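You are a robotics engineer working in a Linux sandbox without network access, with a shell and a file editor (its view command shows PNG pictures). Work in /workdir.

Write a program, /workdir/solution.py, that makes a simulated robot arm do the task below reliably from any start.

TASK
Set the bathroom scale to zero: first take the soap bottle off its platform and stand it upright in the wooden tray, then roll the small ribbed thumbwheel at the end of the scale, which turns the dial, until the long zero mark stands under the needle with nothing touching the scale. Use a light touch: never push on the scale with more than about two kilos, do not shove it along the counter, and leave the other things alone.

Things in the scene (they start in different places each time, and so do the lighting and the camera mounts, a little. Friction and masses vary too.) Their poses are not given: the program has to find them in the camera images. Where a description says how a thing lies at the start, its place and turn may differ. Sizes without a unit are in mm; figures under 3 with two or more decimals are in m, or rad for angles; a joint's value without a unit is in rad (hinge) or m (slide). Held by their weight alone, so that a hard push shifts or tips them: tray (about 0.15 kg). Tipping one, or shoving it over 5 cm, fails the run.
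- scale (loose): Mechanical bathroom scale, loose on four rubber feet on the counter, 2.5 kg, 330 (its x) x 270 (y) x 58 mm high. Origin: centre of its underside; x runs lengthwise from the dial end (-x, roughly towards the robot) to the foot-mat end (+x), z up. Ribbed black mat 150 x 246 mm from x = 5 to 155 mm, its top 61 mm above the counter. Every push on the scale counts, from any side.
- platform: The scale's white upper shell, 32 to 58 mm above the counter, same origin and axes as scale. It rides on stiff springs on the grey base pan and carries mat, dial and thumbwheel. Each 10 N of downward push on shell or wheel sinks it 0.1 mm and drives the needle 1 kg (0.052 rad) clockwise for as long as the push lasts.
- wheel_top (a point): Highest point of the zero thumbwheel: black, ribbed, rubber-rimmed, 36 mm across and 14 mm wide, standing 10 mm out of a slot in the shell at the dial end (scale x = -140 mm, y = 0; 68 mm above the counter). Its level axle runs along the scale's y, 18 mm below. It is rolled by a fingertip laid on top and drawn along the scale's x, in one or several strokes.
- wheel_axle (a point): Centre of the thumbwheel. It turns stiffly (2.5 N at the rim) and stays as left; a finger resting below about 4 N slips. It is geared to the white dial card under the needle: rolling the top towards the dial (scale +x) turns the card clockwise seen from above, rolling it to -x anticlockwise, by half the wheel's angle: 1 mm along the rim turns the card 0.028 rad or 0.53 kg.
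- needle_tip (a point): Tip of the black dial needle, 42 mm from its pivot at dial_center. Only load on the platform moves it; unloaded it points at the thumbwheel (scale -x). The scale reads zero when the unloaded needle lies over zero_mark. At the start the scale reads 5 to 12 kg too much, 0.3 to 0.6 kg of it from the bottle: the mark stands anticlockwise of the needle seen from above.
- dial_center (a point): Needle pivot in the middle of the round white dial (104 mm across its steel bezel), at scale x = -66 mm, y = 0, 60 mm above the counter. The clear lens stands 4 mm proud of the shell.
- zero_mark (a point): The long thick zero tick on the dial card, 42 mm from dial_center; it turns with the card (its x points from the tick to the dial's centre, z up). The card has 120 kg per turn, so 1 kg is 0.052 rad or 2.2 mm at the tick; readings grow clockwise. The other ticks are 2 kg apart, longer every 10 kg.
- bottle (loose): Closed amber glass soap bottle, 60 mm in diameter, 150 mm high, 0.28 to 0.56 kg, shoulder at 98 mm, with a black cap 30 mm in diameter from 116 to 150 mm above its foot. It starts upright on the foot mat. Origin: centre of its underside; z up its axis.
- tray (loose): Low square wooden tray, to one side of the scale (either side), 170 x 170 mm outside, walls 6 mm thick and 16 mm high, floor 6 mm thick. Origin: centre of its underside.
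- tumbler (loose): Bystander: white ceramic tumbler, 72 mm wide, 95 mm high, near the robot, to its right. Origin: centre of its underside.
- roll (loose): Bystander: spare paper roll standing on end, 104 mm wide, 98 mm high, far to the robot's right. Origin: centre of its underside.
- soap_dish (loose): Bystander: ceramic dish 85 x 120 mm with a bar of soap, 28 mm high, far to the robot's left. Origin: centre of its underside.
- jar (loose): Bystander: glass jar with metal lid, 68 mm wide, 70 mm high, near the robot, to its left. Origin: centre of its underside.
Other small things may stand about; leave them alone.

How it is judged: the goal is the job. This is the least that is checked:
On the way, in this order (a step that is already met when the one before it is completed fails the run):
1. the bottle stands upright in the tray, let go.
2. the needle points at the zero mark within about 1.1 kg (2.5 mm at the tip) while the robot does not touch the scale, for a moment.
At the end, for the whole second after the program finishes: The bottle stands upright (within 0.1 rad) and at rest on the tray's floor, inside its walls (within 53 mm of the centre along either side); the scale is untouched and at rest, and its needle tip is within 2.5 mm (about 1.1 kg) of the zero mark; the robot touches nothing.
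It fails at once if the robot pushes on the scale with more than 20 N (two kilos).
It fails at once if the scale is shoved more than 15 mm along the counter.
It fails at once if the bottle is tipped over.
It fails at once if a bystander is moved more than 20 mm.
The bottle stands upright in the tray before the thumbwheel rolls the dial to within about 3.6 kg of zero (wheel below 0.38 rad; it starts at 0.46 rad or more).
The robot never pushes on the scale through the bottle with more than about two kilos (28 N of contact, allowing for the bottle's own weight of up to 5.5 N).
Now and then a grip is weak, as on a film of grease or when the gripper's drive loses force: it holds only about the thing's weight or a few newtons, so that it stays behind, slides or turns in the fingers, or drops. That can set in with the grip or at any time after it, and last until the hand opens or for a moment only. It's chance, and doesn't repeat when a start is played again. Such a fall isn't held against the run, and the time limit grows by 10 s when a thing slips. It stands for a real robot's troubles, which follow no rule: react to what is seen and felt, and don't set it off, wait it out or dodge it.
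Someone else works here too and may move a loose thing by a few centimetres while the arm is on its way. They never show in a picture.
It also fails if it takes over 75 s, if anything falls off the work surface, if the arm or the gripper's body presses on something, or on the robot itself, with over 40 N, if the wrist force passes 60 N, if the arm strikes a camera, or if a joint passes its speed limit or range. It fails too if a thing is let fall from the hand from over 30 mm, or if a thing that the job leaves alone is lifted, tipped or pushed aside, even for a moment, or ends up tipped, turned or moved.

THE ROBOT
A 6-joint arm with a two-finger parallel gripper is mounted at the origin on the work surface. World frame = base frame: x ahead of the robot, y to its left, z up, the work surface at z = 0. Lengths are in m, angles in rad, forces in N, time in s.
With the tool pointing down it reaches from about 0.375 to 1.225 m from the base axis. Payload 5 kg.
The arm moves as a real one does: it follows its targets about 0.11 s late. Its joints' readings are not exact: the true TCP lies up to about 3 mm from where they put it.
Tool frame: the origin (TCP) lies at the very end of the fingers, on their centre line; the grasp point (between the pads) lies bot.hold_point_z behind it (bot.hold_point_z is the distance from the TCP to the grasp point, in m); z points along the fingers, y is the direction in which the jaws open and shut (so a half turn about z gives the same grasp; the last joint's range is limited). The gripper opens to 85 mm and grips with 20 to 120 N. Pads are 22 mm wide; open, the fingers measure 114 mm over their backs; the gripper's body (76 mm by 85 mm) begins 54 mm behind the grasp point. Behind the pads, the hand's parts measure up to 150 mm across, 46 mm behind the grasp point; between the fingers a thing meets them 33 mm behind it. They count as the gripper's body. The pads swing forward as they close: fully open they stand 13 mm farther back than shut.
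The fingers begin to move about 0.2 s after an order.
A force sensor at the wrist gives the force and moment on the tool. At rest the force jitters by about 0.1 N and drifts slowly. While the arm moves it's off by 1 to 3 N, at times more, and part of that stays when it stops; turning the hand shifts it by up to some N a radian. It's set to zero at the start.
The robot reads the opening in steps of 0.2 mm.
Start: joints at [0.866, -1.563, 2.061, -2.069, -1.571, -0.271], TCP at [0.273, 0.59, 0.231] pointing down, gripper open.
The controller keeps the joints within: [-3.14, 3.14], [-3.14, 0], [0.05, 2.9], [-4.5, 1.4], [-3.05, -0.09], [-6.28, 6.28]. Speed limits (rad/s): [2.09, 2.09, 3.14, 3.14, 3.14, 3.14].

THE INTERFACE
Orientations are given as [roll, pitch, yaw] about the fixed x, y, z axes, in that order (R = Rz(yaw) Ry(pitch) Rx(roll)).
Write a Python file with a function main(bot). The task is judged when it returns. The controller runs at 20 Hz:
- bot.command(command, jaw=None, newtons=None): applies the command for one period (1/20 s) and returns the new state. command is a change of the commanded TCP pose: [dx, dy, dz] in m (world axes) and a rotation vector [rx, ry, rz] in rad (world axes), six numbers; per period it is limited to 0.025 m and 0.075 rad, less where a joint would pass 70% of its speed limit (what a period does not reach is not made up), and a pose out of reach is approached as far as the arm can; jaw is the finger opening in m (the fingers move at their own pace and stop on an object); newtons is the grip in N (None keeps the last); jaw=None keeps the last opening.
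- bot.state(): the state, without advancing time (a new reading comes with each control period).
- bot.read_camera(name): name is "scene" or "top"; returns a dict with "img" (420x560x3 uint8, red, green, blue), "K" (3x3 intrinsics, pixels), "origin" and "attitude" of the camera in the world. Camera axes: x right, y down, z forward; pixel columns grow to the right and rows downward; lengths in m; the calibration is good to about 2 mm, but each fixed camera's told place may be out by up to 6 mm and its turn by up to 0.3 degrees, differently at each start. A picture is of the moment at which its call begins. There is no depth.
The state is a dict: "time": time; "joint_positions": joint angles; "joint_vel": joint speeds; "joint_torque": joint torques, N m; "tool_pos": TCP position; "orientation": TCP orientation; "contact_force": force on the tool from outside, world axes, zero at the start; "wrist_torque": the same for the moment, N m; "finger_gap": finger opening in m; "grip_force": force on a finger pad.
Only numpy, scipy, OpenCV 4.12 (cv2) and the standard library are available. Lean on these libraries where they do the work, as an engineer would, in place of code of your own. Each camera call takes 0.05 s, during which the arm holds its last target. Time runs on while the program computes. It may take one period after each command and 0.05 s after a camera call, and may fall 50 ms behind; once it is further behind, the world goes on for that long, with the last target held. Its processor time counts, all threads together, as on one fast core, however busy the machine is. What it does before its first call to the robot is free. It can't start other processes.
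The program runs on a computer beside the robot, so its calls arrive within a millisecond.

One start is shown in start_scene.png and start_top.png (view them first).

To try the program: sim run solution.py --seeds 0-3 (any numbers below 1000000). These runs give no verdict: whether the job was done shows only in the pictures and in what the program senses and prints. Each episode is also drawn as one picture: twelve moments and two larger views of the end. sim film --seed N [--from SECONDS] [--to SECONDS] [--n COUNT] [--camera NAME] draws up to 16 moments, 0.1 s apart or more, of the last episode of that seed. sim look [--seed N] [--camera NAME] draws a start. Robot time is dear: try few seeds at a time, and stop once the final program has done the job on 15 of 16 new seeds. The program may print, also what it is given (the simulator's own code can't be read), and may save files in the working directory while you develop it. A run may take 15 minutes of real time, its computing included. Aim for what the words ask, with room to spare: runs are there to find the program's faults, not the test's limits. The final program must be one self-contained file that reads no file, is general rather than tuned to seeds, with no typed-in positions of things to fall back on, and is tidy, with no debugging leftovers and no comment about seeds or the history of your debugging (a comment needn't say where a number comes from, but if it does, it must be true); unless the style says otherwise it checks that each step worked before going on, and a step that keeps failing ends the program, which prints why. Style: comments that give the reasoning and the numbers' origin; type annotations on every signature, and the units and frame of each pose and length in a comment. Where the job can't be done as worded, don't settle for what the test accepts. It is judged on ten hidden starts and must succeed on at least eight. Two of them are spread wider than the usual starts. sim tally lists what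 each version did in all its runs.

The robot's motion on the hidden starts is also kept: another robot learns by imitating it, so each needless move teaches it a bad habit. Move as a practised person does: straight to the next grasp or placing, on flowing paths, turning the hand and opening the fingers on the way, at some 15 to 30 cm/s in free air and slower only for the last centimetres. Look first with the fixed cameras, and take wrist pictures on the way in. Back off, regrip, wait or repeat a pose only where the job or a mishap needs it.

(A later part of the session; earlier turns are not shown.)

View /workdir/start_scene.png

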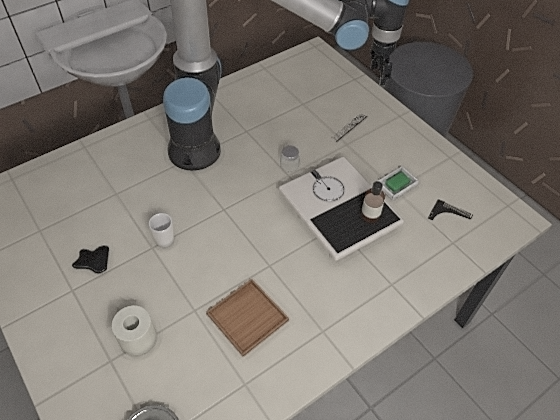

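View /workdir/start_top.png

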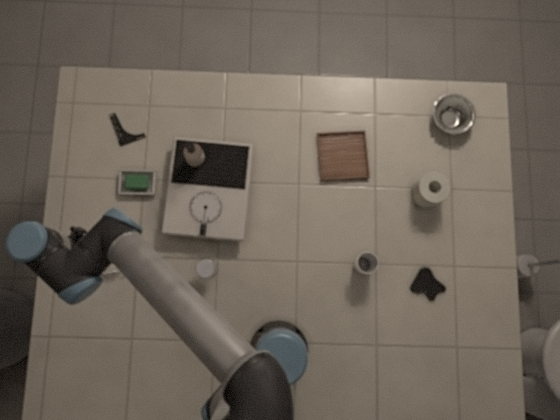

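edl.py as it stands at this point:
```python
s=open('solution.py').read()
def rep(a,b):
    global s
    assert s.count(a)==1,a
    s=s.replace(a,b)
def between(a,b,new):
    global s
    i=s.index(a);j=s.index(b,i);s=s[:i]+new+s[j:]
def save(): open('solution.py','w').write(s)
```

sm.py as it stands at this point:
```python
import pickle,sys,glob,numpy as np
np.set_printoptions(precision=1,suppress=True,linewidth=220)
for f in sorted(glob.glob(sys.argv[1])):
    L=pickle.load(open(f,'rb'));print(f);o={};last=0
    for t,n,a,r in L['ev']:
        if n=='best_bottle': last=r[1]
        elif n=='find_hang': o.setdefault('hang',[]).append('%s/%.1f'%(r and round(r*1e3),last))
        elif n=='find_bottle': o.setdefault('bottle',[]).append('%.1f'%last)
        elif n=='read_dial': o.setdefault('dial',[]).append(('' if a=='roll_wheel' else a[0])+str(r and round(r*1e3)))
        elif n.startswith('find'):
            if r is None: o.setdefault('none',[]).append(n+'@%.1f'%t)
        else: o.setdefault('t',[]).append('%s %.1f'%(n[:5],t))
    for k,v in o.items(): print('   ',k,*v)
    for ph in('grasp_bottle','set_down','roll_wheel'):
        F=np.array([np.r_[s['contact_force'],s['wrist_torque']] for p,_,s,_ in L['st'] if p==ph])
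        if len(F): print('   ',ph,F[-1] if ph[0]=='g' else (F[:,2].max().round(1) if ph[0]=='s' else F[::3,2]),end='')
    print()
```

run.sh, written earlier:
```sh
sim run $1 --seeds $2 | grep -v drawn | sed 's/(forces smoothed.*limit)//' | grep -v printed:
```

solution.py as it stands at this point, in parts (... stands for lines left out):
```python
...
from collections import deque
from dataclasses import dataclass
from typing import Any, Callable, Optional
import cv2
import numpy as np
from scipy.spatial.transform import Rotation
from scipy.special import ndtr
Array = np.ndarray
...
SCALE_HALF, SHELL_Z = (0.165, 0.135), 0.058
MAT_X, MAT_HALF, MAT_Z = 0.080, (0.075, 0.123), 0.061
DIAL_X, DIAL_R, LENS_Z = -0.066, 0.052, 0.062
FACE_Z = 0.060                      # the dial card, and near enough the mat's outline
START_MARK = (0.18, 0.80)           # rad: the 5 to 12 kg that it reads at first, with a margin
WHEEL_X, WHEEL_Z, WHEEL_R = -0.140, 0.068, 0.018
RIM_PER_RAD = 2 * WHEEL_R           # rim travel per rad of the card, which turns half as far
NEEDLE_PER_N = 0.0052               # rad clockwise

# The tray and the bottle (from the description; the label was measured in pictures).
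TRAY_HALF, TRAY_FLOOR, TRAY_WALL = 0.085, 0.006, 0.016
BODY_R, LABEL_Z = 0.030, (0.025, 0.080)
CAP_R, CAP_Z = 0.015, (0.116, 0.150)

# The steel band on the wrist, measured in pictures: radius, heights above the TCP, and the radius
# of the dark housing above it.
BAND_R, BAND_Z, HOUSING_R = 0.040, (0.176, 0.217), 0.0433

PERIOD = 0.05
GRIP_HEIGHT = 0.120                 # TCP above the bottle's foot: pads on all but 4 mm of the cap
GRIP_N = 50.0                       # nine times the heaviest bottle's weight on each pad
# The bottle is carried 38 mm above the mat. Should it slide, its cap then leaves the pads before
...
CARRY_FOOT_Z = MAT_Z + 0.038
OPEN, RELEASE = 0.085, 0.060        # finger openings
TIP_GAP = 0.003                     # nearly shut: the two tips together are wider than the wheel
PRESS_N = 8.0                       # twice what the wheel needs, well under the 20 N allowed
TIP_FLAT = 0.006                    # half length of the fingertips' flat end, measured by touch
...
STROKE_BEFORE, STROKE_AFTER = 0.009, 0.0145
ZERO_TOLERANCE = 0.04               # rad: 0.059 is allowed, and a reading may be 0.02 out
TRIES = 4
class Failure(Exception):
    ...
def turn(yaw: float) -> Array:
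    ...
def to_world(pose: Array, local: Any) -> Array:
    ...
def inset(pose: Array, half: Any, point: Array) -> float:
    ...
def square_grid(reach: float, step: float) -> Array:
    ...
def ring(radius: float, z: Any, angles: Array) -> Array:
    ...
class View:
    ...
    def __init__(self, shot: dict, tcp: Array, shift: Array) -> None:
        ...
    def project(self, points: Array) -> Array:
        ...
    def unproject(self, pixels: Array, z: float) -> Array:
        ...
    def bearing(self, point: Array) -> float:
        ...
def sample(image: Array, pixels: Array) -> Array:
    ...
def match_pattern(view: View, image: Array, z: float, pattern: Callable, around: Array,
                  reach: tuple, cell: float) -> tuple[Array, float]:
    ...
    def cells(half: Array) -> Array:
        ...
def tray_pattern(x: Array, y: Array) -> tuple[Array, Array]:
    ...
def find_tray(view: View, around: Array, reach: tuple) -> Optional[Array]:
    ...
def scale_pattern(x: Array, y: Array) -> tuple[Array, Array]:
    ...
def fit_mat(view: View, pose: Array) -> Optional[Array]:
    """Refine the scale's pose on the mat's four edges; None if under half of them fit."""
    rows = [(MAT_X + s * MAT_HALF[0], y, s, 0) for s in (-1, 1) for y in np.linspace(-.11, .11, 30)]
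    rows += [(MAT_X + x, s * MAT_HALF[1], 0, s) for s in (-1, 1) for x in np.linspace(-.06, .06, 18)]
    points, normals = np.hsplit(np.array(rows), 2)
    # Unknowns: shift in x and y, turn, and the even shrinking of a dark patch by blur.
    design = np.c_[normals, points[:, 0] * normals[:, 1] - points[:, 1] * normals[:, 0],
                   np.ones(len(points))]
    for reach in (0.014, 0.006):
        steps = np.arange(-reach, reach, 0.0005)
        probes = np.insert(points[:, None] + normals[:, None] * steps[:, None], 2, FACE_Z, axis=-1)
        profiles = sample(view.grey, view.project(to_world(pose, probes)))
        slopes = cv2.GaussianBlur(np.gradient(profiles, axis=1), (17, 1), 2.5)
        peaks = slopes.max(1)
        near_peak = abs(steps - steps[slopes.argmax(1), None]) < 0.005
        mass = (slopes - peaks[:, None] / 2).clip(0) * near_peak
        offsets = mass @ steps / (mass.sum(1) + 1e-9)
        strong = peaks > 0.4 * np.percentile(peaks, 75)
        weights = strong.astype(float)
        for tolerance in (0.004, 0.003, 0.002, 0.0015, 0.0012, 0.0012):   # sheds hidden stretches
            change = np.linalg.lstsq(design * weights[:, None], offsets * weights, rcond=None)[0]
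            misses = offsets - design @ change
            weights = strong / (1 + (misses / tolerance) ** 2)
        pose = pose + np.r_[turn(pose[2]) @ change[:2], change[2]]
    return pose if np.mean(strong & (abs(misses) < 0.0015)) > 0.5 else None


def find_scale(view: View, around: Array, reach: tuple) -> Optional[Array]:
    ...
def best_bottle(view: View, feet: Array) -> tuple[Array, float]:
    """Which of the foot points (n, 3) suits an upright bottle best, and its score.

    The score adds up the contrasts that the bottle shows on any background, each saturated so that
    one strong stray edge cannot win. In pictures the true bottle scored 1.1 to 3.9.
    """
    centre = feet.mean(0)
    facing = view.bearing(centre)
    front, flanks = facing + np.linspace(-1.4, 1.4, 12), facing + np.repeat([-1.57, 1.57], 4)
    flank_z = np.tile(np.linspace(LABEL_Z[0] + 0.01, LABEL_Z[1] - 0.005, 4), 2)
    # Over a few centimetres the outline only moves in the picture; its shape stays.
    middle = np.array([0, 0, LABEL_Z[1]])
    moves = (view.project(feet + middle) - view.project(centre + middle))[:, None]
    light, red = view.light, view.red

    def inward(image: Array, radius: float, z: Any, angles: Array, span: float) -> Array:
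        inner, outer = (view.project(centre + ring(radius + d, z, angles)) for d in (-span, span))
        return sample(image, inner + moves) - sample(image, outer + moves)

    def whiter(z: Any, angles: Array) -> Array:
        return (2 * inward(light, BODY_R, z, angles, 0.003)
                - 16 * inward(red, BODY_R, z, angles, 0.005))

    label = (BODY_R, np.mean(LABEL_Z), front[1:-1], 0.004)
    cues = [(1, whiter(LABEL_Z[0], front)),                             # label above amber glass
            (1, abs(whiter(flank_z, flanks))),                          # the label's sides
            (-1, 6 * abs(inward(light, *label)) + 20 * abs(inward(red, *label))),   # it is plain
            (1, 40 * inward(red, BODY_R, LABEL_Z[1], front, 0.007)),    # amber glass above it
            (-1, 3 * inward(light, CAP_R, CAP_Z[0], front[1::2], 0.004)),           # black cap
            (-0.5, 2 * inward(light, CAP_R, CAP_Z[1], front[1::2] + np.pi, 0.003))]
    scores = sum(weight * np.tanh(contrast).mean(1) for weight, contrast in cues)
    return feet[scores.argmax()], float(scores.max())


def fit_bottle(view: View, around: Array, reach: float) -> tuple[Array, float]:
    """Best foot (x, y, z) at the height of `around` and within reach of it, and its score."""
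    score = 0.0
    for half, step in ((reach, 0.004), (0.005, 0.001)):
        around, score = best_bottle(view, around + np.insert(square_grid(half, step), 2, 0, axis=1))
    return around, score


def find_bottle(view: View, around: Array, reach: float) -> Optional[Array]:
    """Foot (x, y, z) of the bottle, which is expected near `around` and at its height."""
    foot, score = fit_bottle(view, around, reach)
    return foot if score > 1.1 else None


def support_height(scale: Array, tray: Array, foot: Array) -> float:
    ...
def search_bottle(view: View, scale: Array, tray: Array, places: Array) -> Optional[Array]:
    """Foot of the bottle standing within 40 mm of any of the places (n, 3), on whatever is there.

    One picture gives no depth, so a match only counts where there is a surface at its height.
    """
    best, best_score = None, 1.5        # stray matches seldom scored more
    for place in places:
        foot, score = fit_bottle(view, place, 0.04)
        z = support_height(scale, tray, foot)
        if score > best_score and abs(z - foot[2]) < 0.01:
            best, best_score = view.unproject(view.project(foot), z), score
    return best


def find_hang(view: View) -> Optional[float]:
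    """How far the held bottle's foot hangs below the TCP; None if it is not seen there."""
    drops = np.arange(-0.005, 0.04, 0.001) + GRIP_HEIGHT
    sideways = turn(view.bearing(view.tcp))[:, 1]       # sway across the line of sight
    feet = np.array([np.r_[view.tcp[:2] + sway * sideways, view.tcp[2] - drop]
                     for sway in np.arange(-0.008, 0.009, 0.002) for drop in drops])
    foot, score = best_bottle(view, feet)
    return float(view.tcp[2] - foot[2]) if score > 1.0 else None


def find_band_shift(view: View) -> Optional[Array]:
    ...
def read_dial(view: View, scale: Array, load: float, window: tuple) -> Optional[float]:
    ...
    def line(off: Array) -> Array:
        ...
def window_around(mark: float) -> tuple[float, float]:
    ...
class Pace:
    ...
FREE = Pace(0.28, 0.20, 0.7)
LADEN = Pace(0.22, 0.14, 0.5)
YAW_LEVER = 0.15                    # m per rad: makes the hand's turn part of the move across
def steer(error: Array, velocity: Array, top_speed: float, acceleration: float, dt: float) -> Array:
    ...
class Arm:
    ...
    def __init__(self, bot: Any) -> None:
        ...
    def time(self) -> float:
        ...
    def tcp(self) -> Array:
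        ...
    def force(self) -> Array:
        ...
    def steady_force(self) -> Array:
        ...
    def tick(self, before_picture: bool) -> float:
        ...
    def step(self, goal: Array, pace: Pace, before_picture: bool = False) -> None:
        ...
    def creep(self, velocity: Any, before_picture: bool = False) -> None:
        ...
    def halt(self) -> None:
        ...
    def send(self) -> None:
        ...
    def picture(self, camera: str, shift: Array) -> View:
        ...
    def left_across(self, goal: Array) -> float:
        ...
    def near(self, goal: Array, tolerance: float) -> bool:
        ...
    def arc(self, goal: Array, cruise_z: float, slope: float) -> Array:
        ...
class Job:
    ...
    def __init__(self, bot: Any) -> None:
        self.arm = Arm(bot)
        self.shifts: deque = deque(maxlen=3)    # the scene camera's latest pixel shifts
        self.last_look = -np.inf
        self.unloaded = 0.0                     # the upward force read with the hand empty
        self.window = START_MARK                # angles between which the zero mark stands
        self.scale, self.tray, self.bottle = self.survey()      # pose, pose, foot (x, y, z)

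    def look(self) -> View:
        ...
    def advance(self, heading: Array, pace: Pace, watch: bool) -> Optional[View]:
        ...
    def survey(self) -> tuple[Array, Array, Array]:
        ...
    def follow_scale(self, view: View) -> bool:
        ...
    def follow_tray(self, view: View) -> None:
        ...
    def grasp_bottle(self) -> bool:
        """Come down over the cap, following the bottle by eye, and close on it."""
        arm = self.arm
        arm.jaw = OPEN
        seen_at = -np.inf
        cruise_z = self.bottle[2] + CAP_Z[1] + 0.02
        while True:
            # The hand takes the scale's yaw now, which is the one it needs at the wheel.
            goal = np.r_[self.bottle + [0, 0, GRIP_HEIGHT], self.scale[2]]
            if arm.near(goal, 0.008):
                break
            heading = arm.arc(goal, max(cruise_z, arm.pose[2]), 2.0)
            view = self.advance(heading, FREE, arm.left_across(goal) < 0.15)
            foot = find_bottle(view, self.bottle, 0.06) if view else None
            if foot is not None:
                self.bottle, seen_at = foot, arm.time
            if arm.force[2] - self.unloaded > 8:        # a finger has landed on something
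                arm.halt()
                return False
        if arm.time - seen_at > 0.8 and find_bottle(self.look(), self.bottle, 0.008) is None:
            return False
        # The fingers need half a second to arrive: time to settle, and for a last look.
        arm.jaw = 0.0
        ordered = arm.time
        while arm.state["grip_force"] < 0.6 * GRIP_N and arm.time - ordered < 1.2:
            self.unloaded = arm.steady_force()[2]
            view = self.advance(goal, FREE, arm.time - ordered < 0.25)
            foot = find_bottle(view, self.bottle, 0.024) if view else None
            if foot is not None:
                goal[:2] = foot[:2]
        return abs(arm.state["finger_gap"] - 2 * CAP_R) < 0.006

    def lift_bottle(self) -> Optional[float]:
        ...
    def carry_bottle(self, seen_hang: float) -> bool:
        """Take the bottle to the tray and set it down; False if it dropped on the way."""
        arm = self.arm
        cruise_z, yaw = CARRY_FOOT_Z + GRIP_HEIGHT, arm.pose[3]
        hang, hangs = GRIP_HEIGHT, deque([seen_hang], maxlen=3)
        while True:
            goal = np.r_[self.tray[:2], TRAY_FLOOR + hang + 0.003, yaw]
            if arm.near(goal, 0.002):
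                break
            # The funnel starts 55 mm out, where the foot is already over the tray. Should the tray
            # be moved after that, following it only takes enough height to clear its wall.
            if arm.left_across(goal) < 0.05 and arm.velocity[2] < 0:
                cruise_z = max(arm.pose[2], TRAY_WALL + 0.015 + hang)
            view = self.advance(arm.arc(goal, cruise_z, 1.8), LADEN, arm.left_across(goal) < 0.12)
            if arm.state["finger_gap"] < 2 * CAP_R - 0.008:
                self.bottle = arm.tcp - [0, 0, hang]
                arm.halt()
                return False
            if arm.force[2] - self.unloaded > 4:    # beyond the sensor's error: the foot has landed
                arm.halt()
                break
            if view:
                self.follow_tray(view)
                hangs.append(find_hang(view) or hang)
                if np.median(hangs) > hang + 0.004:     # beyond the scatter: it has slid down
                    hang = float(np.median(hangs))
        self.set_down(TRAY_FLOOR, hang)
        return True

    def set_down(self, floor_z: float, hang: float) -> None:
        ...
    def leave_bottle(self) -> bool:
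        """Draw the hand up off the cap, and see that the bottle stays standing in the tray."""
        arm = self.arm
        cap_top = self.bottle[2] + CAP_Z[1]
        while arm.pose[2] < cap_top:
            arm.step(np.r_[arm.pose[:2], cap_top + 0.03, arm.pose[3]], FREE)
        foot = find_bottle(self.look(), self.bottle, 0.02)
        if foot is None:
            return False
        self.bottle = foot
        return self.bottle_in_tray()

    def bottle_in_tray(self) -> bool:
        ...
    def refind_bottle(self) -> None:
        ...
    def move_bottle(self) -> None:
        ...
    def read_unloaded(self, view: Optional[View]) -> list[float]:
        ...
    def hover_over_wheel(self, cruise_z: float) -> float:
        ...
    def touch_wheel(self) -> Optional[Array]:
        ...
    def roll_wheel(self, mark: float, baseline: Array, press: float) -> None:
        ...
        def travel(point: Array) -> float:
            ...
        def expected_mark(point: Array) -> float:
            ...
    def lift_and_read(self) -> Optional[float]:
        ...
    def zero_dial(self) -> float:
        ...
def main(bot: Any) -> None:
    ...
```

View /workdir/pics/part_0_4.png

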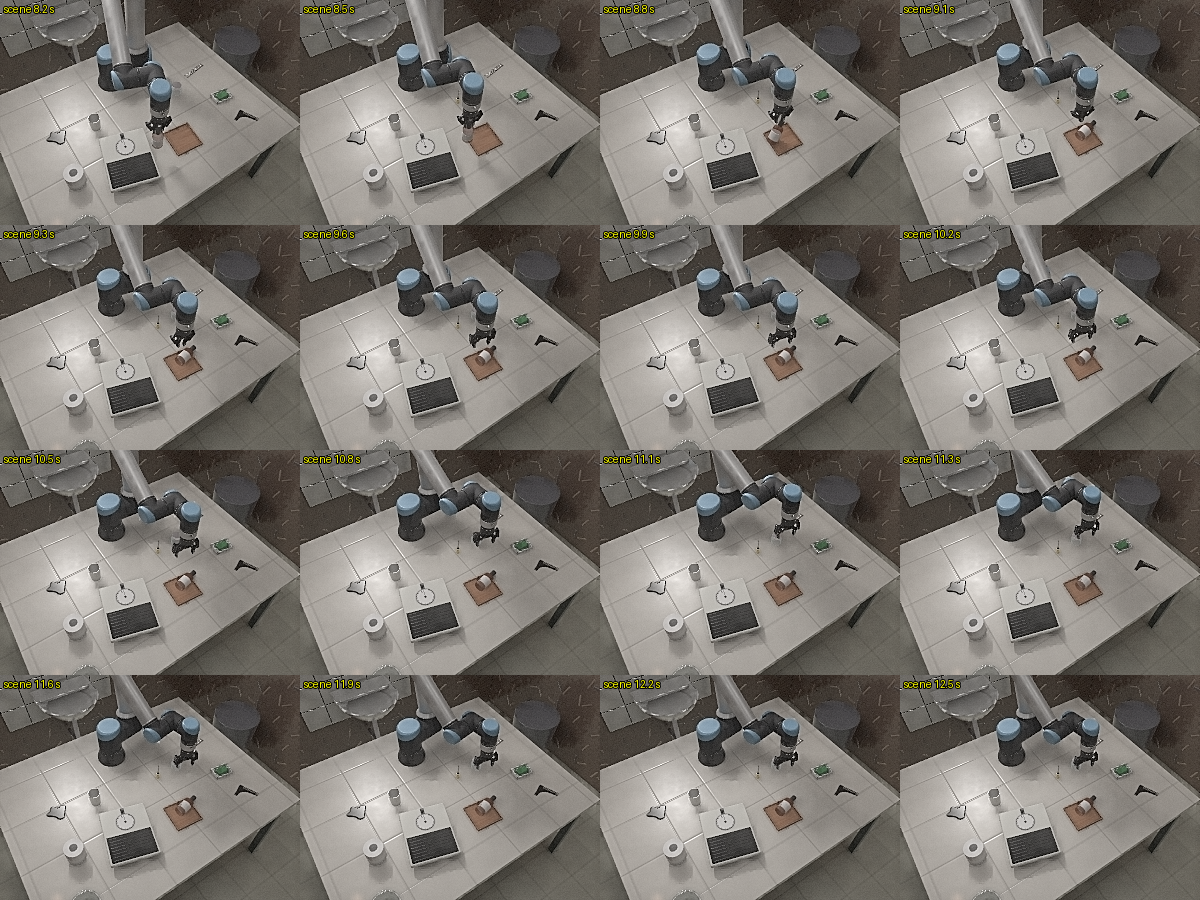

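```bash
cd /workdir; cat > th.py <<'E'
import pickle,glob,numpy as np
from solution import *
np.set_printoptions(precision=1,suppress=True,linewidth=200)
R=[];G=[]
for f in sorted(glob.glob('old/r_*')):
    L=pickle.load(open(f,'rb'));lv=[x for x in L['im'] if x[1]=='leave_bottle']
    if not lv: continue
    n,_,st,c=lv[-1];v=View(c,st['tool_pos'],np.zeros(2));sh=find_band_shift(v);v.shift=sh
    b=np.r_[v.tcp[:2],.006];v0=View(L['im'][1][3],0,sh);v1=View(L['im'][-1][3],0,sh)
    R.append([fit_bottle(x,b,.02)[1] for x in(v,v1,v0)])
    g=[(s['finger_gap']*1e3,s['grip_force']) for p,_,s,_ in L['st'] if p=='carry_bottle'];G.append(np.r_[np.min(g,0),np.max(g,0)[0]])
R=np.array(R);print(np.sort(R,0).T);print(np.sort(G,0).T)
E
python3 th.py
```

```text
[[1.3 1.5 1.5 1.7 1.7 1.8 2.  2.1 2.1 2.1 2.1 2.1 2.2 2.2 2.2 2.2 2.3 2.3 2.3 2.3 2.4 2.4 2.4 2.4 2.4 2.4 2.5 2.6 2.6 2.7 3. ]
 [1.3 1.5 1.5 1.7 1.8 2.1 2.1 2.2 2.2 2.2 2.2 2.3 2.3 2.3 2.4 2.4 2.4 2.5 2.5 2.5 2.5 2.5 2.5 2.6 2.6 2.6 2.6 2.6 2.7 2.9 2.9]
 [0.2 0.2 0.3 0.3 0.3 0.3 0.4 0.4 0.4 0.5 0.5 0.5 0.5 0.5 0.6 0.6 0.6 0.7 0.7 0.7 0.7 0.7 0.7 0.8 0.8 0.8 0.8 0.9 0.9 0.9 1.4]]
[[28.4 28.7 28.7 28.7 28.7 28.7 28.7 28.7 28.7 28.7 28.7 28.7 28.7 28.7 28.7 28.7 28.7 28.7 28.7 28.7 28.7 28.7 28.7 28.7 28.7 28.7 28.7 28.7 28.7 28.7 28.9]
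 [49.4 49.4 49.4 49.5 49.5 49.5 49.5 49.5 49.5 49.5 49.5 49.5 49.5 49.5 49.5 49.5 49.5 49.5 49.6 49.6 49.6 49.6 49.6 49.6 49.6 49.6 49.6 49.8 49.9 49.9 50.9]
 [28.7 28.7 28.7 28.7 28.7 28.7 28.7 28.7 28.7 28.7 28.7 28.7 28.7 28.7 28.7 28.7 28.7 28.7 28.7 28.7 28.7 28.7 28.7 28.7 28.7 28.7 28.7 28.7 28.7 28.7 28.9]]
```

```bash
cd /workdir; cat > ed.py <<'E'
from edl import *
rep("""TRIES = 4
""","""# Scores of best_bottle, from pictures: a bottle on the scale gets 2.3 or more, one in the hand or
# the tray 1.1 or more; an empty tray nearly always under 1, and clutter up to 1.7.
SURE_MATCH, FAIR_MATCH = 1.8, 1.0
TRIES = 4
""")
rep(" In pictures the true bottle scored 1.1 to 3.9.","")
rep("def find_bottle(view: View, around: Array, reach: float) -> Optional[Array]:","def find_bottle(view: View, around: Array, reach: float,\n                least: float = SURE_MATCH) -> Optional[Array]:")
rep("return foot if score > 1.1 else None","return foot if score > least else None")
rep("None, 1.5        # stray matches seldom scored more","None, SURE_MATCH")
rep("if score > 1.0 else None","if score > FAIR_MATCH else None")
rep("find_bottle(self.look(), self.bottle, 0.02)","find_bottle(self.look(), self.bottle, 0.02, FAIR_MATCH)")
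rep("find_bottle(self.look(), self.bottle, 0.008) is None:","find_bottle(self.look(), self.bottle, 0.008,\n                                                    FAIR_MATCH) is None:")
rep("""        return abs(arm.state["finger_gap"] - 2 * CAP_R) < 0.006
""","""        self.held_gap = arm.state["finger_gap"]
        return abs(self.held_gap - 2 * CAP_R) < 0.006

    def grip_failing(self) -> bool:
        \"\"\"True if the drive has gone slack, or the cap has slid more than about 12 mm.

        The gap holds steady in a sound grip; it was seen to shrink by 0.5 mm for a slide of 10 mm
        and by 1.5 mm for one of 20 mm, as the cap gets out to the fingers' ends.
        \"\"\"
        state = self.arm.state
        return state["finger_gap"] < self.held_gap - 0.0006 or state["grip_force"] < 0.4 * GRIP_N
""")
rep("""        self.window = START_MARK ""","""        self.held_gap = 2 * CAP_R               # the finger opening when the cap was gripped
        self.window = START_MARK """)
rep("set it down; False if it dropped on the way.","set it down; False if it did not get there.")
rep("""            if arm.force[2] - self.unloaded > 4: ""","""            # Well inside the scale's edge a failing grip can be put right; past that, the tray is
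            # the nearest safe place.
            if self.grip_failing() and inset(self.scale, SCALE_HALF, arm.pose) > 0.035:
                arm.halt()
                self.set_down(support_height(self.scale, self.tray, arm.tcp), GRIP_HEIGHT)
                return False
            if arm.force[2] - self.unloaded > 4: """)
save()
E
python3 ed.py; sed -n '/^class Job/,$p' solution.py; awk 'length>100{print FILENAME": "FNR}' solution.py
```

```text
class Job:
    """The steps of the task, and what is known about the things."""

    def __init__(self, bot: Any) -> None:
        self.arm = Arm(bot)
        self.shifts: deque = deque(maxlen=3)    # the scene camera's latest pixel shifts
        self.last_look = -np.inf
        self.unloaded = 0.0                     # the upward force read with the hand empty
        self.held_gap = 2 * CAP_R               # the finger opening when the cap was gripped
        self.window = START_MARK                # angles between which the zero mark stands
        self.scale, self.tray, self.bottle = self.survey()      # pose, pose, foot (x, y, z)

    def look(self) -> View:
        """A scene picture, corrected so that it agrees with the arm around the hand."""
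        self.last_look = self.arm.time
        view = self.arm.picture("scene", np.zeros(2))
        shift = find_band_shift(view)
        if shift is not None:
            self.shifts.append(shift)
        if self.shifts:
            view.shift = np.median(self.shifts, 0)
        return view

    def advance(self, heading: Array, pace: Pace, watch: bool) -> Optional[View]:
        """One step of a move; if watching, every quarter second it also gives a picture."""
        due = watch and self.arm.time - self.last_look > 0.19
        self.arm.step(heading, pace, due)
        return self.look() if due else None

    def survey(self) -> tuple[Array, Array, Array]:
        """Find scale, tray and bottle on the counter within the arm's reach."""
        ahead = np.array([0.65, 0.0, 0.0])
        for _ in range(TRIES):
            top, scene = (self.arm.picture(name, np.zeros(2)) for name in ("top", "scene"))
            for view in (top, scene):
                scale = find_scale(view, ahead, (0.35, 0.6, 1.3))
                tray = find_tray(view, ahead, (0.35, 0.65, 0.8))
                if scale is None or tray is None:
                    continue
                places = [[x, y, FACE_Z] for x in np.linspace(-0.13, 0.13, 5)
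                          for y in np.linspace(-0.1, 0.1, 4)]
                bottle = search_bottle(scene, scale, tray, to_world(scale, places))
                if bottle is not None:
                    return scale, tray, bottle
        raise Failure("could not find the scale, the tray and the bottle in the pictures")

    def follow_scale(self, view: View) -> bool:
        """Update the scale's pose, which someone may have shifted; True if it was seen."""
        pose = find_scale(view, self.scale, (0.07, 0.07, 0.3))
        if pose is not None:
            self.scale = pose
        return pose is not None

    def follow_tray(self, view: View) -> None:
        """Update the tray's pose, ignoring changes as small as the search's own scatter."""
        pose = find_tray(view, self.tray, (0.07, 0.07, 0.2))
        if pose is not None and np.linalg.norm(pose[:2] - self.tray[:2]) > 0.009:
            self.tray = pose

    # ---- the bottle

    def grasp_bottle(self) -> bool:
        """Come down over the cap, following the bottle by eye, and close on it."""
        arm = self.arm
        arm.jaw = OPEN
        seen_at = -np.inf
        cruise_z = self.bottle[2] + CAP_Z[1] + 0.02
        while True:
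            # The hand takes the scale's yaw now, which is the one it needs at the wheel.
            goal = np.r_[self.bottle + [0, 0, GRIP_HEIGHT], self.scale[2]]
            if arm.near(goal, 0.008):
                break
            heading = arm.arc(goal, max(cruise_z, arm.pose[2]), 2.0)
            view = self.advance(heading, FREE, arm.left_across(goal) < 0.15)
            foot = find_bottle(view, self.bottle, 0.06) if view else None
            if foot is not None:
                self.bottle, seen_at = foot, arm.time
            if arm.force[2] - self.unloaded > 8:        # a finger has landed on something
                arm.halt()
                return False
        if arm.time - seen_at > 0.8 and find_bottle(self.look(), self.bottle, 0.008,
                                                    FAIR_MATCH) is None:
            return False
        # The fingers need half a second to arrive: time to settle, and for a last look.
        arm.jaw = 0.0
        ordered = arm.time
        while arm.state["grip_force"] < 0.6 * GRIP_N and arm.time - ordered < 1.2:
            self.unloaded = arm.steady_force()[2]
            view = self.advance(goal, FREE, arm.time - ordered < 0.25)
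            foot = find_bottle(view, self.bottle, 0.024) if view else None
            if foot is not None:
                goal[:2] = foot[:2]
        self.held_gap = arm.state["finger_gap"]
        return abs(self.held_gap - 2 * CAP_R) < 0.006

    def grip_failing(self) -> bool:
        """True if the drive has gone slack, or the cap has slid more than about 12 mm.

        The gap holds steady in a sound grip; it was seen to shrink by 0.5 mm for a slide of 10 mm
        and by 1.5 mm for one of 20 mm, as the cap gets out to the fingers' ends.
        """
        state = self.arm.state
        return state["finger_gap"] < self.held_gap - 0.0006 or state["grip_force"] < 0.4 * GRIP_N

    def lift_bottle(self) -> Optional[float]:
        """Start the lift; returns how far the foot hangs below the TCP, or None if it slipped.

        A bottle that stayed behind still has its cap between the pads, and a move across would tip
        it. So it must be seen to come up; if it does not, it is let go where it stood.
        """
        arm = self.arm
        start_z = arm.pose[2]
        while arm.tcp[2] < start_z + 0.016:
            arm.step(np.r_[arm.pose[:2], CARRY_FOOT_Z + GRIP_HEIGHT, arm.pose[3]], LADEN)
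        hang = find_hang(self.look())
        if hang is not None and hang < GRIP_HEIGHT + 0.011:
            return hang
        arm.halt()
        self.set_down(self.bottle[2], hang or GRIP_HEIGHT)
        return None

    def carry_bottle(self, seen_hang: float) -> bool:
        """Take the bottle to the tray and set it down; False if it did not get there."""
        arm = self.arm
        cruise_z, yaw = CARRY_FOOT_Z + GRIP_HEIGHT, arm.pose[3]
        hang, hangs = GRIP_HEIGHT, deque([seen_hang], maxlen=3)
        while True:
            goal = np.r_[self.tray[:2], TRAY_FLOOR + hang + 0.003, yaw]
            if arm.near(goal, 0.002):
                break
            # The funnel starts 55 mm out, where the foot is already over the tray. Should the tray
            # be moved after that, following it only takes enough height to clear its wall.
            if arm.left_across(goal) < 0.05 and arm.velocity[2] < 0:
                cruise_z = max(arm.pose[2], TRAY_WALL + 0.015 + hang)
            view = self.advance(arm.arc(goal, cruise_z, 1.8), LADEN, arm.left_across(goal) < 0.12)
            if arm.state["finger_gap"] < 2 * CAP_R - 0.008:
                self.bottle = arm.tcp - [0, 0, hang]
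                arm.halt()
                return False
            # Well inside the scale's edge a failing grip can be put right; past that, the tray is
            # the nearest safe place.
            if self.grip_failing() and inset(self.scale, SCALE_HALF, arm.pose) > 0.035:
                arm.halt()
                self.set_down(support_height(self.scale, self.tray, arm.tcp), GRIP_HEIGHT)
                return False
            if arm.force[2] - self.unloaded > 4:    # beyond the sensor's error: the foot has landed
                arm.halt()
                break
            if view:
                self.follow_tray(view)
                hangs.append(find_hang(view) or hang)
                if np.median(hangs) > hang + 0.004:     # beyond the scatter: it has slid down
                    hang = float(np.median(hangs))
        self.set_down(TRAY_FLOOR, hang)
        return True

    def set_down(self, floor_z: float, hang: float) -> None:
        """Lower the bottle at 10 mm/s until the floor (at this height) bears it, and let go."""
        arm = self.arm
        # A slack grip may give no push to feel, so there is also a height at which the foot must
        # have landed: it allows 5 mm for the error of the hang and 3 mm for that of the TCP.
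        lowest = floor_z + max(GRIP_HEIGHT, hang - 0.005) - 0.003
        while arm.force[2] - self.unloaded < 1 and arm.pose[2] > lowest:
            arm.creep([0, 0, -0.010])
        arm.jaw = RELEASE
        arm.halt()
        ordered = arm.time
        while arm.state["finger_gap"] < 0.04 and arm.time - ordered < 1.5:
            arm.creep([0, 0, 0])
        self.bottle = np.r_[arm.tcp[:2], floor_z]

    def leave_bottle(self) -> bool:
        """Draw the hand up off the cap, and see that the bottle stays standing in the tray."""
        arm = self.arm
        cap_top = self.bottle[2] + CAP_Z[1]
        while arm.pose[2] < cap_top:
            arm.step(np.r_[arm.pose[:2], cap_top + 0.03, arm.pose[3]], FREE)
        foot = find_bottle(self.look(), self.bottle, 0.02, FAIR_MATCH)
        if foot is None:
            return False
        self.bottle = foot
        return self.bottle_in_tray()

    def bottle_in_tray(self) -> bool:
        """True if the foot is on the tray's floor, 45 mm or less off centre (53 are allowed)."""
        return self.bottle[2] < TRAY_WALL and inset(self.tray, 0.045, self.bottle) > 0

    def refind_bottle(self) -> None:
        """After a mishap: open the hand and look where the bottle has come to rest."""
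        arm = self.arm
        arm.jaw = OPEN
        around = self.bottle[:2] + square_grid(0.075, 0.075)
        places = np.vstack([np.insert(around, 2, z, axis=1) for z in (FACE_Z, TRAY_FLOOR / 2)])
        previous = None
        for _ in range(3 * TRIES):
            arm.creep([0, 0, 0])
            view = self.look()
            self.follow_scale(view)
            self.follow_tray(view)
            foot = search_bottle(view, self.scale, self.tray, places)
            # Two pictures must agree, so that a bottle still rocking is not reached for.
            if foot is not None and previous is not None and np.linalg.norm(foot - previous) < 0.003:
                self.bottle = foot
                return
            previous = foot
        raise Failure("the bottle is not standing anywhere near where it left the hand")

    def move_bottle(self) -> None:
        """Get the bottle into the tray, taking it again after a slip or a drop."""
        for _ in range(TRIES):
            hang = self.lift_bottle() if self.grasp_bottle() else None
            if hang is not None and self.carry_bottle(hang) and self.leave_bottle():
                return
            print(f"{self.arm.time:.1f} s: the bottle did not reach the tray; looking for it again")
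            self.refind_bottle()
            if self.bottle_in_tray():
                return
        raise Failure("the bottle could not be brought into the tray")

    # ---- the wheel

    def read_unloaded(self, view: Optional[View]) -> list[float]:
        """The mark's angle in a picture of the untouched scale: a list of one reading or none."""
        if view is None or not self.follow_scale(view):
            return []
        mark = read_dial(view, self.scale, 0.0, self.window)
        return [] if mark is None else [mark]

    def hover_over_wheel(self, cruise_z: float) -> float:
        """Bring the fingertips just above the wheel; returns the zero mark's angle.

        They stand back by nearly half the stroke, so that it passes over the top of the wheel.
        """
        arm = self.arm
        marks: deque = deque(maxlen=5)
        began = arm.time
        while True:
            back = np.clip(0.4 * RIM_PER_RAD * np.median(marks or [0]), -STROKE_BEFORE, STROKE_BEFORE)
            # They stop 3 to 4 mm above the wheel, which is just more than the TCP's error.
            goal = np.r_[to_world(self.scale, [WHEEL_X - back, 0, WHEEL_Z + 0.003]), self.scale[2]]
            if marks and arm.near(goal, 0.001):
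                return float(np.median(marks))
            if arm.time - began > 8:
                raise Failure("the dial could not be read")
            if arm.pose[2] > self.bottle[2] + CAP_Z[1] + 0.015:     # clear of the cap
                arm.jaw = TIP_GAP
            view = self.advance(arm.arc(goal, cruise_z, 1.0), FREE, arm.left_across(goal) < 0.15)
            marks.extend(self.read_unloaded(view))

    def touch_wheel(self) -> Optional[Array]:
        """Sink onto the wheel; returns the force (x, y, z) read just before, or None if missed.

        The contact measured 12 N/mm, so at 5 mm/s the arm's lag of 0.11 s adds about 7 N, which
        is about the press that is wanted.
        """
        arm = self.arm
        while arm.pose[2] > WHEEL_Z - 0.005:
            baseline = arm.steady_force()
            arm.creep([0, 0, -0.005])
            if arm.force[2] - baseline[2] > 1.5:
                return baseline
        return None

    def roll_wheel(self, mark: float, baseline: Array, press: float) -> None:
        """One stroke along the scale's x at a steady press (N), until the mark reaches zero."""
        arm = self.arm
        sense = 1 if mark > 0 else -1
        along = turn(self.scale[2])[:, 0] * sense
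        wheel = to_world(self.scale, [WHEEL_X, 0])

        def travel(point: Array) -> float:
            return float((point[:2] - wheel) @ along)

        def expected_mark(point: Array) -> float:
            return float(sense * (np.median(ends) - travel(point)) / RIM_PER_RAD)

        # Each reading says where the stroke must end. The median of the latest ones averages out
        # the pixel grid, and still follows if the finger slips.
        ends = deque([travel(arm.tcp) + abs(mark) * RIM_PER_RAD] * 3, maxlen=5)
        began, rolling = arm.time, False
        while arm.time - began < 6:
            force = arm.force - baseline
            rolling = rolling or force[2] > 0.7 * press
            place = travel(arm.pose)
            left = min(np.median(ends), STROKE_AFTER) - place
            if left < 0.0001 or np.linalg.norm(force) > 15:
                break
            speed = min(0.012, 0.002 + 6 * left, np.linalg.norm(arm.velocity) + 0.004) * rolling
            # Beyond its flat end the tip rides on its edge and has to follow the wheel's curve.
            edge = place - np.clip(place, -TIP_FLAT, TIP_FLAT)
            rise = -speed * edge / np.sqrt(WHEEL_R ** 2 - edge ** 2)
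            # 0.35 mm/s per N mends a wrong press in about 0.25 s, slowly enough for the arm's lag.
            rise += np.clip(0.00035 * (force[2] - press), -0.002, 0.005)
            due = rolling and arm.time - self.last_look > 0.14
            arm.creep(np.r_[speed * along, rise], due)
            if due:
                view = self.look()
                reading = read_dial(view, self.scale, force[2], window_around(expected_mark(view.tcp)))
                if reading is not None:
                    ends.append(travel(view.tcp) + sense * reading * RIM_PER_RAD)
        arm.creep([0, 0, 0])                    # the arm catches up with its target
        self.window = window_around(expected_mark(arm.pose))

    def lift_and_read(self) -> Optional[float]:
        """Lift off the wheel, reading the unloaded dial on the way; the mark's angle."""
        arm = self.arm
        goal = np.r_[arm.pose[:2], WHEEL_Z + 0.04, arm.pose[3]]
        marks = []
        for _ in range(30):
            view = self.advance(goal, LADEN, arm.tcp[2] > WHEEL_Z + 0.004)
            marks += self.read_unloaded(view)
            if len(marks) >= 3 and arm.near(goal, 0.001):
                break
        return float(np.median(marks)) if marks else None

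    def zero_dial(self) -> float:
        """Stroke the wheel until the unloaded dial reads zero; returns the mark's last angle."""
        cruise_z = self.bottle[2] + CAP_Z[1] + 0.03
        for attempt in range(TRIES + 1):
            mark = self.hover_over_wheel(cruise_z)
            baseline = self.touch_wheel()
            if baseline is not None:
                # A stroke that fell short may have slipped, so later ones press a little harder.
                self.roll_wheel(mark, baseline, PRESS_N + min(attempt, 3))
            left = self.lift_and_read()
            if left is not None and abs(left) < ZERO_TOLERANCE:
                return left
            print(f"{self.arm.time:.1f} s: the dial was not seen at zero; rolling again")
            cruise_z = self.arm.pose[2]
        raise Failure("the thumbwheel did not bring the dial to zero")


def main(bot: Any) -> None:
    try:
        job = Job(bot)
        job.move_bottle()
        mark = job.zero_dial()
    except Failure as failure:
        print(f"Stopped: {failure}.")
        return
    print(f"Done: the bottle is in the tray and the dial reads {mark / 0.0524:+.2f} kg.")
solution.py: 182
solution.py: 693
solution.py: 729
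solution.py: 789
```

```bash
cd /workdir; cat > ed.py <<'E'
from edl import *
rep("if arm.left_across(goal) < 0.05 and arm.velocity[2] < 0:","if arm.left_across(goal) < 0.05:")
rep("""        if arm.time - seen_at > 0.8 and find_bottle(self.look(), self.bottle, 0.008,
                                                    FAIR_MATCH) is None:
            return False
""","""        lost_sight = arm.time - seen_at > 0.8
        if lost_sight and find_bottle(self.look(), self.bottle, 0.008, FAIR_MATCH) is None:
            return False
""")
rep("""            if foot is not None and previous is not None and np.linalg.norm(foot - previous) < 0.003:
""","""            if foot is not None and np.linalg.norm(foot - previous) < 0.003:
""")
rep("        previous = None\n","        previous = np.full(3, np.inf)\n")
rep("            previous = foot\n","            previous = previous if foot is None else foot\n")
rep("""            back = np.clip(0.4 * RIM_PER_RAD * np.median(marks or [0]), -STROKE_BEFORE, STROKE_BEFORE)
""","""            stroke = RIM_PER_RAD * np.median(marks or [0])
            back = np.clip(0.4 * stroke, -STROKE_BEFORE, STROKE_BEFORE)
""")
rep("""                reading = read_dial(view, self.scale, force[2], window_around(expected_mark(view.tcp)))
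""","""                window = window_around(expected_mark(view.tcp))
                reading = read_dial(view, self.scale, force[2], window)
""")
rep("""    rows = [(MAT_X + s * MAT_HALF[0], y, s, 0) for s in (-1, 1) for y in np.linspace(-.11, .11, 30)]
    rows += [(MAT_X + x, s * MAT_HALF[1], 0, s) for s in (-1, 1) for x in np.linspace(-.06, .06, 18)]
""","""    rows = []                       # points on the edges and their outward normals (scale frame)
    for side in (-1, 1):
        rows += [(MAT_X + side * MAT_HALF[0], y, side, 0) for y in np.linspace(-0.11, 0.11, 30)]
        rows += [(MAT_X + x, side * MAT_HALF[1], 0, side) for x in np.linspace(-0.06, 0.06, 18)]
""")
rep("""            if left < 0.0001 or np.linalg.norm(force) > 15:
                break
""","""            if left < 0.0001 or np.linalg.norm(force) > 15:     # arrived, or jammed (20 N allowed)
                break
            # Up to 12 mm/s, gathered over three periods and shed over the last 2 mm.
""")
rep("""        def travel(point: Array) -> float:
""","""        def travel(point: Array) -> float:
            \"\"\"How far (m) a point is past the wheel's top, in the stroke's direction.\"\"\"
""")
rep("""        def expected_mark(point: Array) -> float:
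""","""        def expected_mark(point: Array) -> float:
            \"\"\"The mark's angle when the TCP is at this point, going by the readings so far.\"\"\"
""")
rep("""        ahead = np.array([0.65, 0.0, 0.0])
""","""        # The search covers the counter ahead of the robot, 0.3 to 1 m out and 0.6 m to each side.
        ahead = np.array([0.65, 0.0, 0.0])
""")
rep("""                places = [[x, y, FACE_Z]""","""                # The bottle may stand anywhere on the scale (places in the scale's frame).
                places = [[x, y, FACE_Z]""")
rep("""# The tray and the bottle (from the description; the label was measured in pictures).""","""# The tray and the bottle, with heights above their undersides (from the description; the label was
# measured in pictures).""")
rep("""        inner, outer = (view""","""        \"\"\"The image just inside an edge on the bottle (its frame), less just outside.\"\"\"
        inner, outer = (view""")
rep("""    def whiter(z: Any, angles: Array) -> Array:
""","""    def whiter(z: Any, angles: Array) -> Array:
        \"\"\"How much brighter and less red it is inside the body's edge than outside.\"\"\"
""")
rep("""# The steel band on the wrist, measured in pictures: radius, heights above the TCP, and the radius
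# of the dark housing above it.""","""# The steel band on the wrist, fitted to pictures and checked by touching the wheel: radius, heights
# above the TCP, and the radius of the dark housing above it.""")
rep("""        for attempt in range(TRIES + 1):""","""        for attempt in range(TRIES):""")
rep("PRESS_N + min(attempt, 3)","PRESS_N + attempt")
save()
E
python3 ed.py; awk 'length>100{print FILENAME": "FNR}' solution.py; mv log/* old
cat > fault2.py <<'E'

_cmd=Spy.command
F={'n':0}
def _faulty(s,c,jaw=None,newtons=None):
    r=dict(_cmd(s,c,jaw=jaw,newtons=newtons))
    if PH[0]=='carry_bottle':
        F['n']+=1
        if F['n']==8: r['finger_gap']-=.001
    return r
Spy.command=_faulty
E
cat solution.py devtail.py fault2.py > f1.py; (cat solution.py devtail.py; echo "MODE=26"; cat fault.py) > f2.py; sh run.sh f1.py 2 & sh run.sh f2.py 23; wait; python3 sm.py 'log/*'; sed -n 1,62p solution.py
```

```text
seed 23: ran (10.21 s, 0.71 s of it while the program computed)
  peaks : {'wrist_N': 6.71, 'joint_speed': 0.31}
    drop at 6.5333 [ 0.58871455 -0.1169833   0.2185428 ]
    7.1 s: the bottle did not reach the tray; looking for it again
    Stopped: the bottle is not standing anywhere near where it left the hand.
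    log/r_1468_195.pkl
1 run
seed 2: ran (22.56 s, 0.11 s of it while the program computed)
  peaks : {'wrist_N': 11.07, 'joint_speed': 0.33}; upsets: ['tray was moved 19 mm at 13.9 s']
    9.7 s: the bottle did not reach the tray; looking for it again
    Done: the bottle is in the tray and the dial reads -0.27 kg.
    log/r_1377_279.pkl
1 run
log/r_1377_279.pkl
    t surve 0.1 grasp 4.9 set_d 9.7 carry 9.7 refin 9.9 grasp 10.6 set_d 15.4 carry 15.4 leave 15.8 hover 18.3 touch 19.2 roll_ 20.4 lift_ 21.3
    bottle 3.8 3.8 3.7 3.8 3.8 3.6 3.2 3.4 2.4
    hang 118/3.1 119/3.3 115/1.8 120/2.4 119/2.5 120/2.7 119/2.6 120/2.0
    dial h300 h300 h300 h300 h300 296 268 204 134 56 22 l-14 l-14 l-26
    grasp_bottle [ 0.2 -0.4 -2.6 -0.  -0.  -0. ]    set_down 11.7    roll_wheel [7.2 9.2 8.6 8.3 8.1 8.  7.6]
log/r_1468_195.pkl
    t surve 0.1 grasp 4.9 lift_ 5.3 carry 7.1
    bottle 3.8 3.9 3.9 3.9 3.9
    hang 120/3.6
    grasp_bottle [-0.8 -1.3  5.3 -0.4  0.2  0. ]
"""Zero a bathroom scale: soap bottle into the tray, then roll the thumbwheel.

Lengths are in m, angles in rad, forces in N and times in s. Points are in the world frame unless
a comment names another. A "pose" is [x, y, yaw] on the counter; a "hand pose" is [x, y, z, yaw]
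of the TCP with the fingers pointing straight down.

The top camera gives the first overview. The scene camera looks in under the hand, so it does the
fine work: it follows each target on the way in, and reads the dial while the wheel is rolled.
"""
from collections import deque
from dataclasses import dataclass
from typing import Any, Callable, Optional

import cv2
import numpy as np
from scipy.spatial.transform import Rotation
from scipy.special import ndtr

Array = np.ndarray

# The scale, in its own frame (from the task's description).
SCALE_HALF, SHELL_Z = (0.165, 0.135), 0.058
MAT_X, MAT_HALF, MAT_Z = 0.080, (0.075, 0.123), 0.061
DIAL_X, DIAL_R, LENS_Z = -0.066, 0.052, 0.062
FACE_Z = 0.060                      # the dial card, and near enough the mat's outline
START_MARK = (0.18, 0.80)           # rad: the 5 to 12 kg that it reads at first, with a margin
WHEEL_X, WHEEL_Z, WHEEL_R = -0.140, 0.068, 0.018
RIM_PER_RAD = 2 * WHEEL_R           # rim travel per rad of the card, which turns half as far
NEEDLE_PER_N = 0.0052               # rad clockwise

# The tray and the bottle, with heights above their undersides (from the description; the label was
# measured in pictures).
TRAY_HALF, TRAY_FLOOR, TRAY_WALL = 0.085, 0.006, 0.016
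BODY_R, LABEL_Z = 0.030, (0.025, 0.080)
CAP_R, CAP_Z = 0.015, (0.116, 0.150)

# The steel band on the wrist, fitted to pictures and checked by touching the wheel: radius, heights
# above the TCP, and the radius of the dark housing above it.
BAND_R, BAND_Z, HOUSING_R = 0.040, (0.176, 0.217), 0.0433

PERIOD = 0.05
GRIP_HEIGHT = 0.120                 # TCP above the bottle's foot: pads on all but 4 mm of the cap
GRIP_N = 50.0                       # nine times the heaviest bottle's weight on each pad
# The bottle is carried 38 mm above the mat. Should it slide, its cap then leaves the pads before
# its foot lands, so the moving hand cannot drag it over.
CARRY_FOOT_Z = MAT_Z + 0.038
OPEN, RELEASE = 0.085, 0.060        # finger openings
TIP_GAP = 0.003                     # nearly shut: the two tips together are wider than the wheel
PRESS_N = 8.0                       # twice what the wheel needs, well under the 20 N allowed
TIP_FLAT = 0.006                    # half length of the fingertips' flat end, measured by touch
# How far the TCP may be before and after the wheel's top. The tips' edge jams if it has to climb
# far up the wheel, but runs easily down the other side. Together they cover 12 kg in one stroke.
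STROKE_BEFORE, STROKE_AFTER = 0.009, 0.0145
ZERO_TOLERANCE = 0.04               # rad: 0.059 is allowed, and a reading may be 0.02 out
# Scores of best_bottle, from pictures: a bottle on the scale gets 2.3 or more, one in the hand or
# the tray 1.1 or more; an empty tray nearly always under 1, and clutter up to 1.7.
SURE_MATCH, FAIR_MATCH = 1.8, 1.0
TRIES = 4


class Failure(Exception):
    """A step did not work; the message says why."""
```

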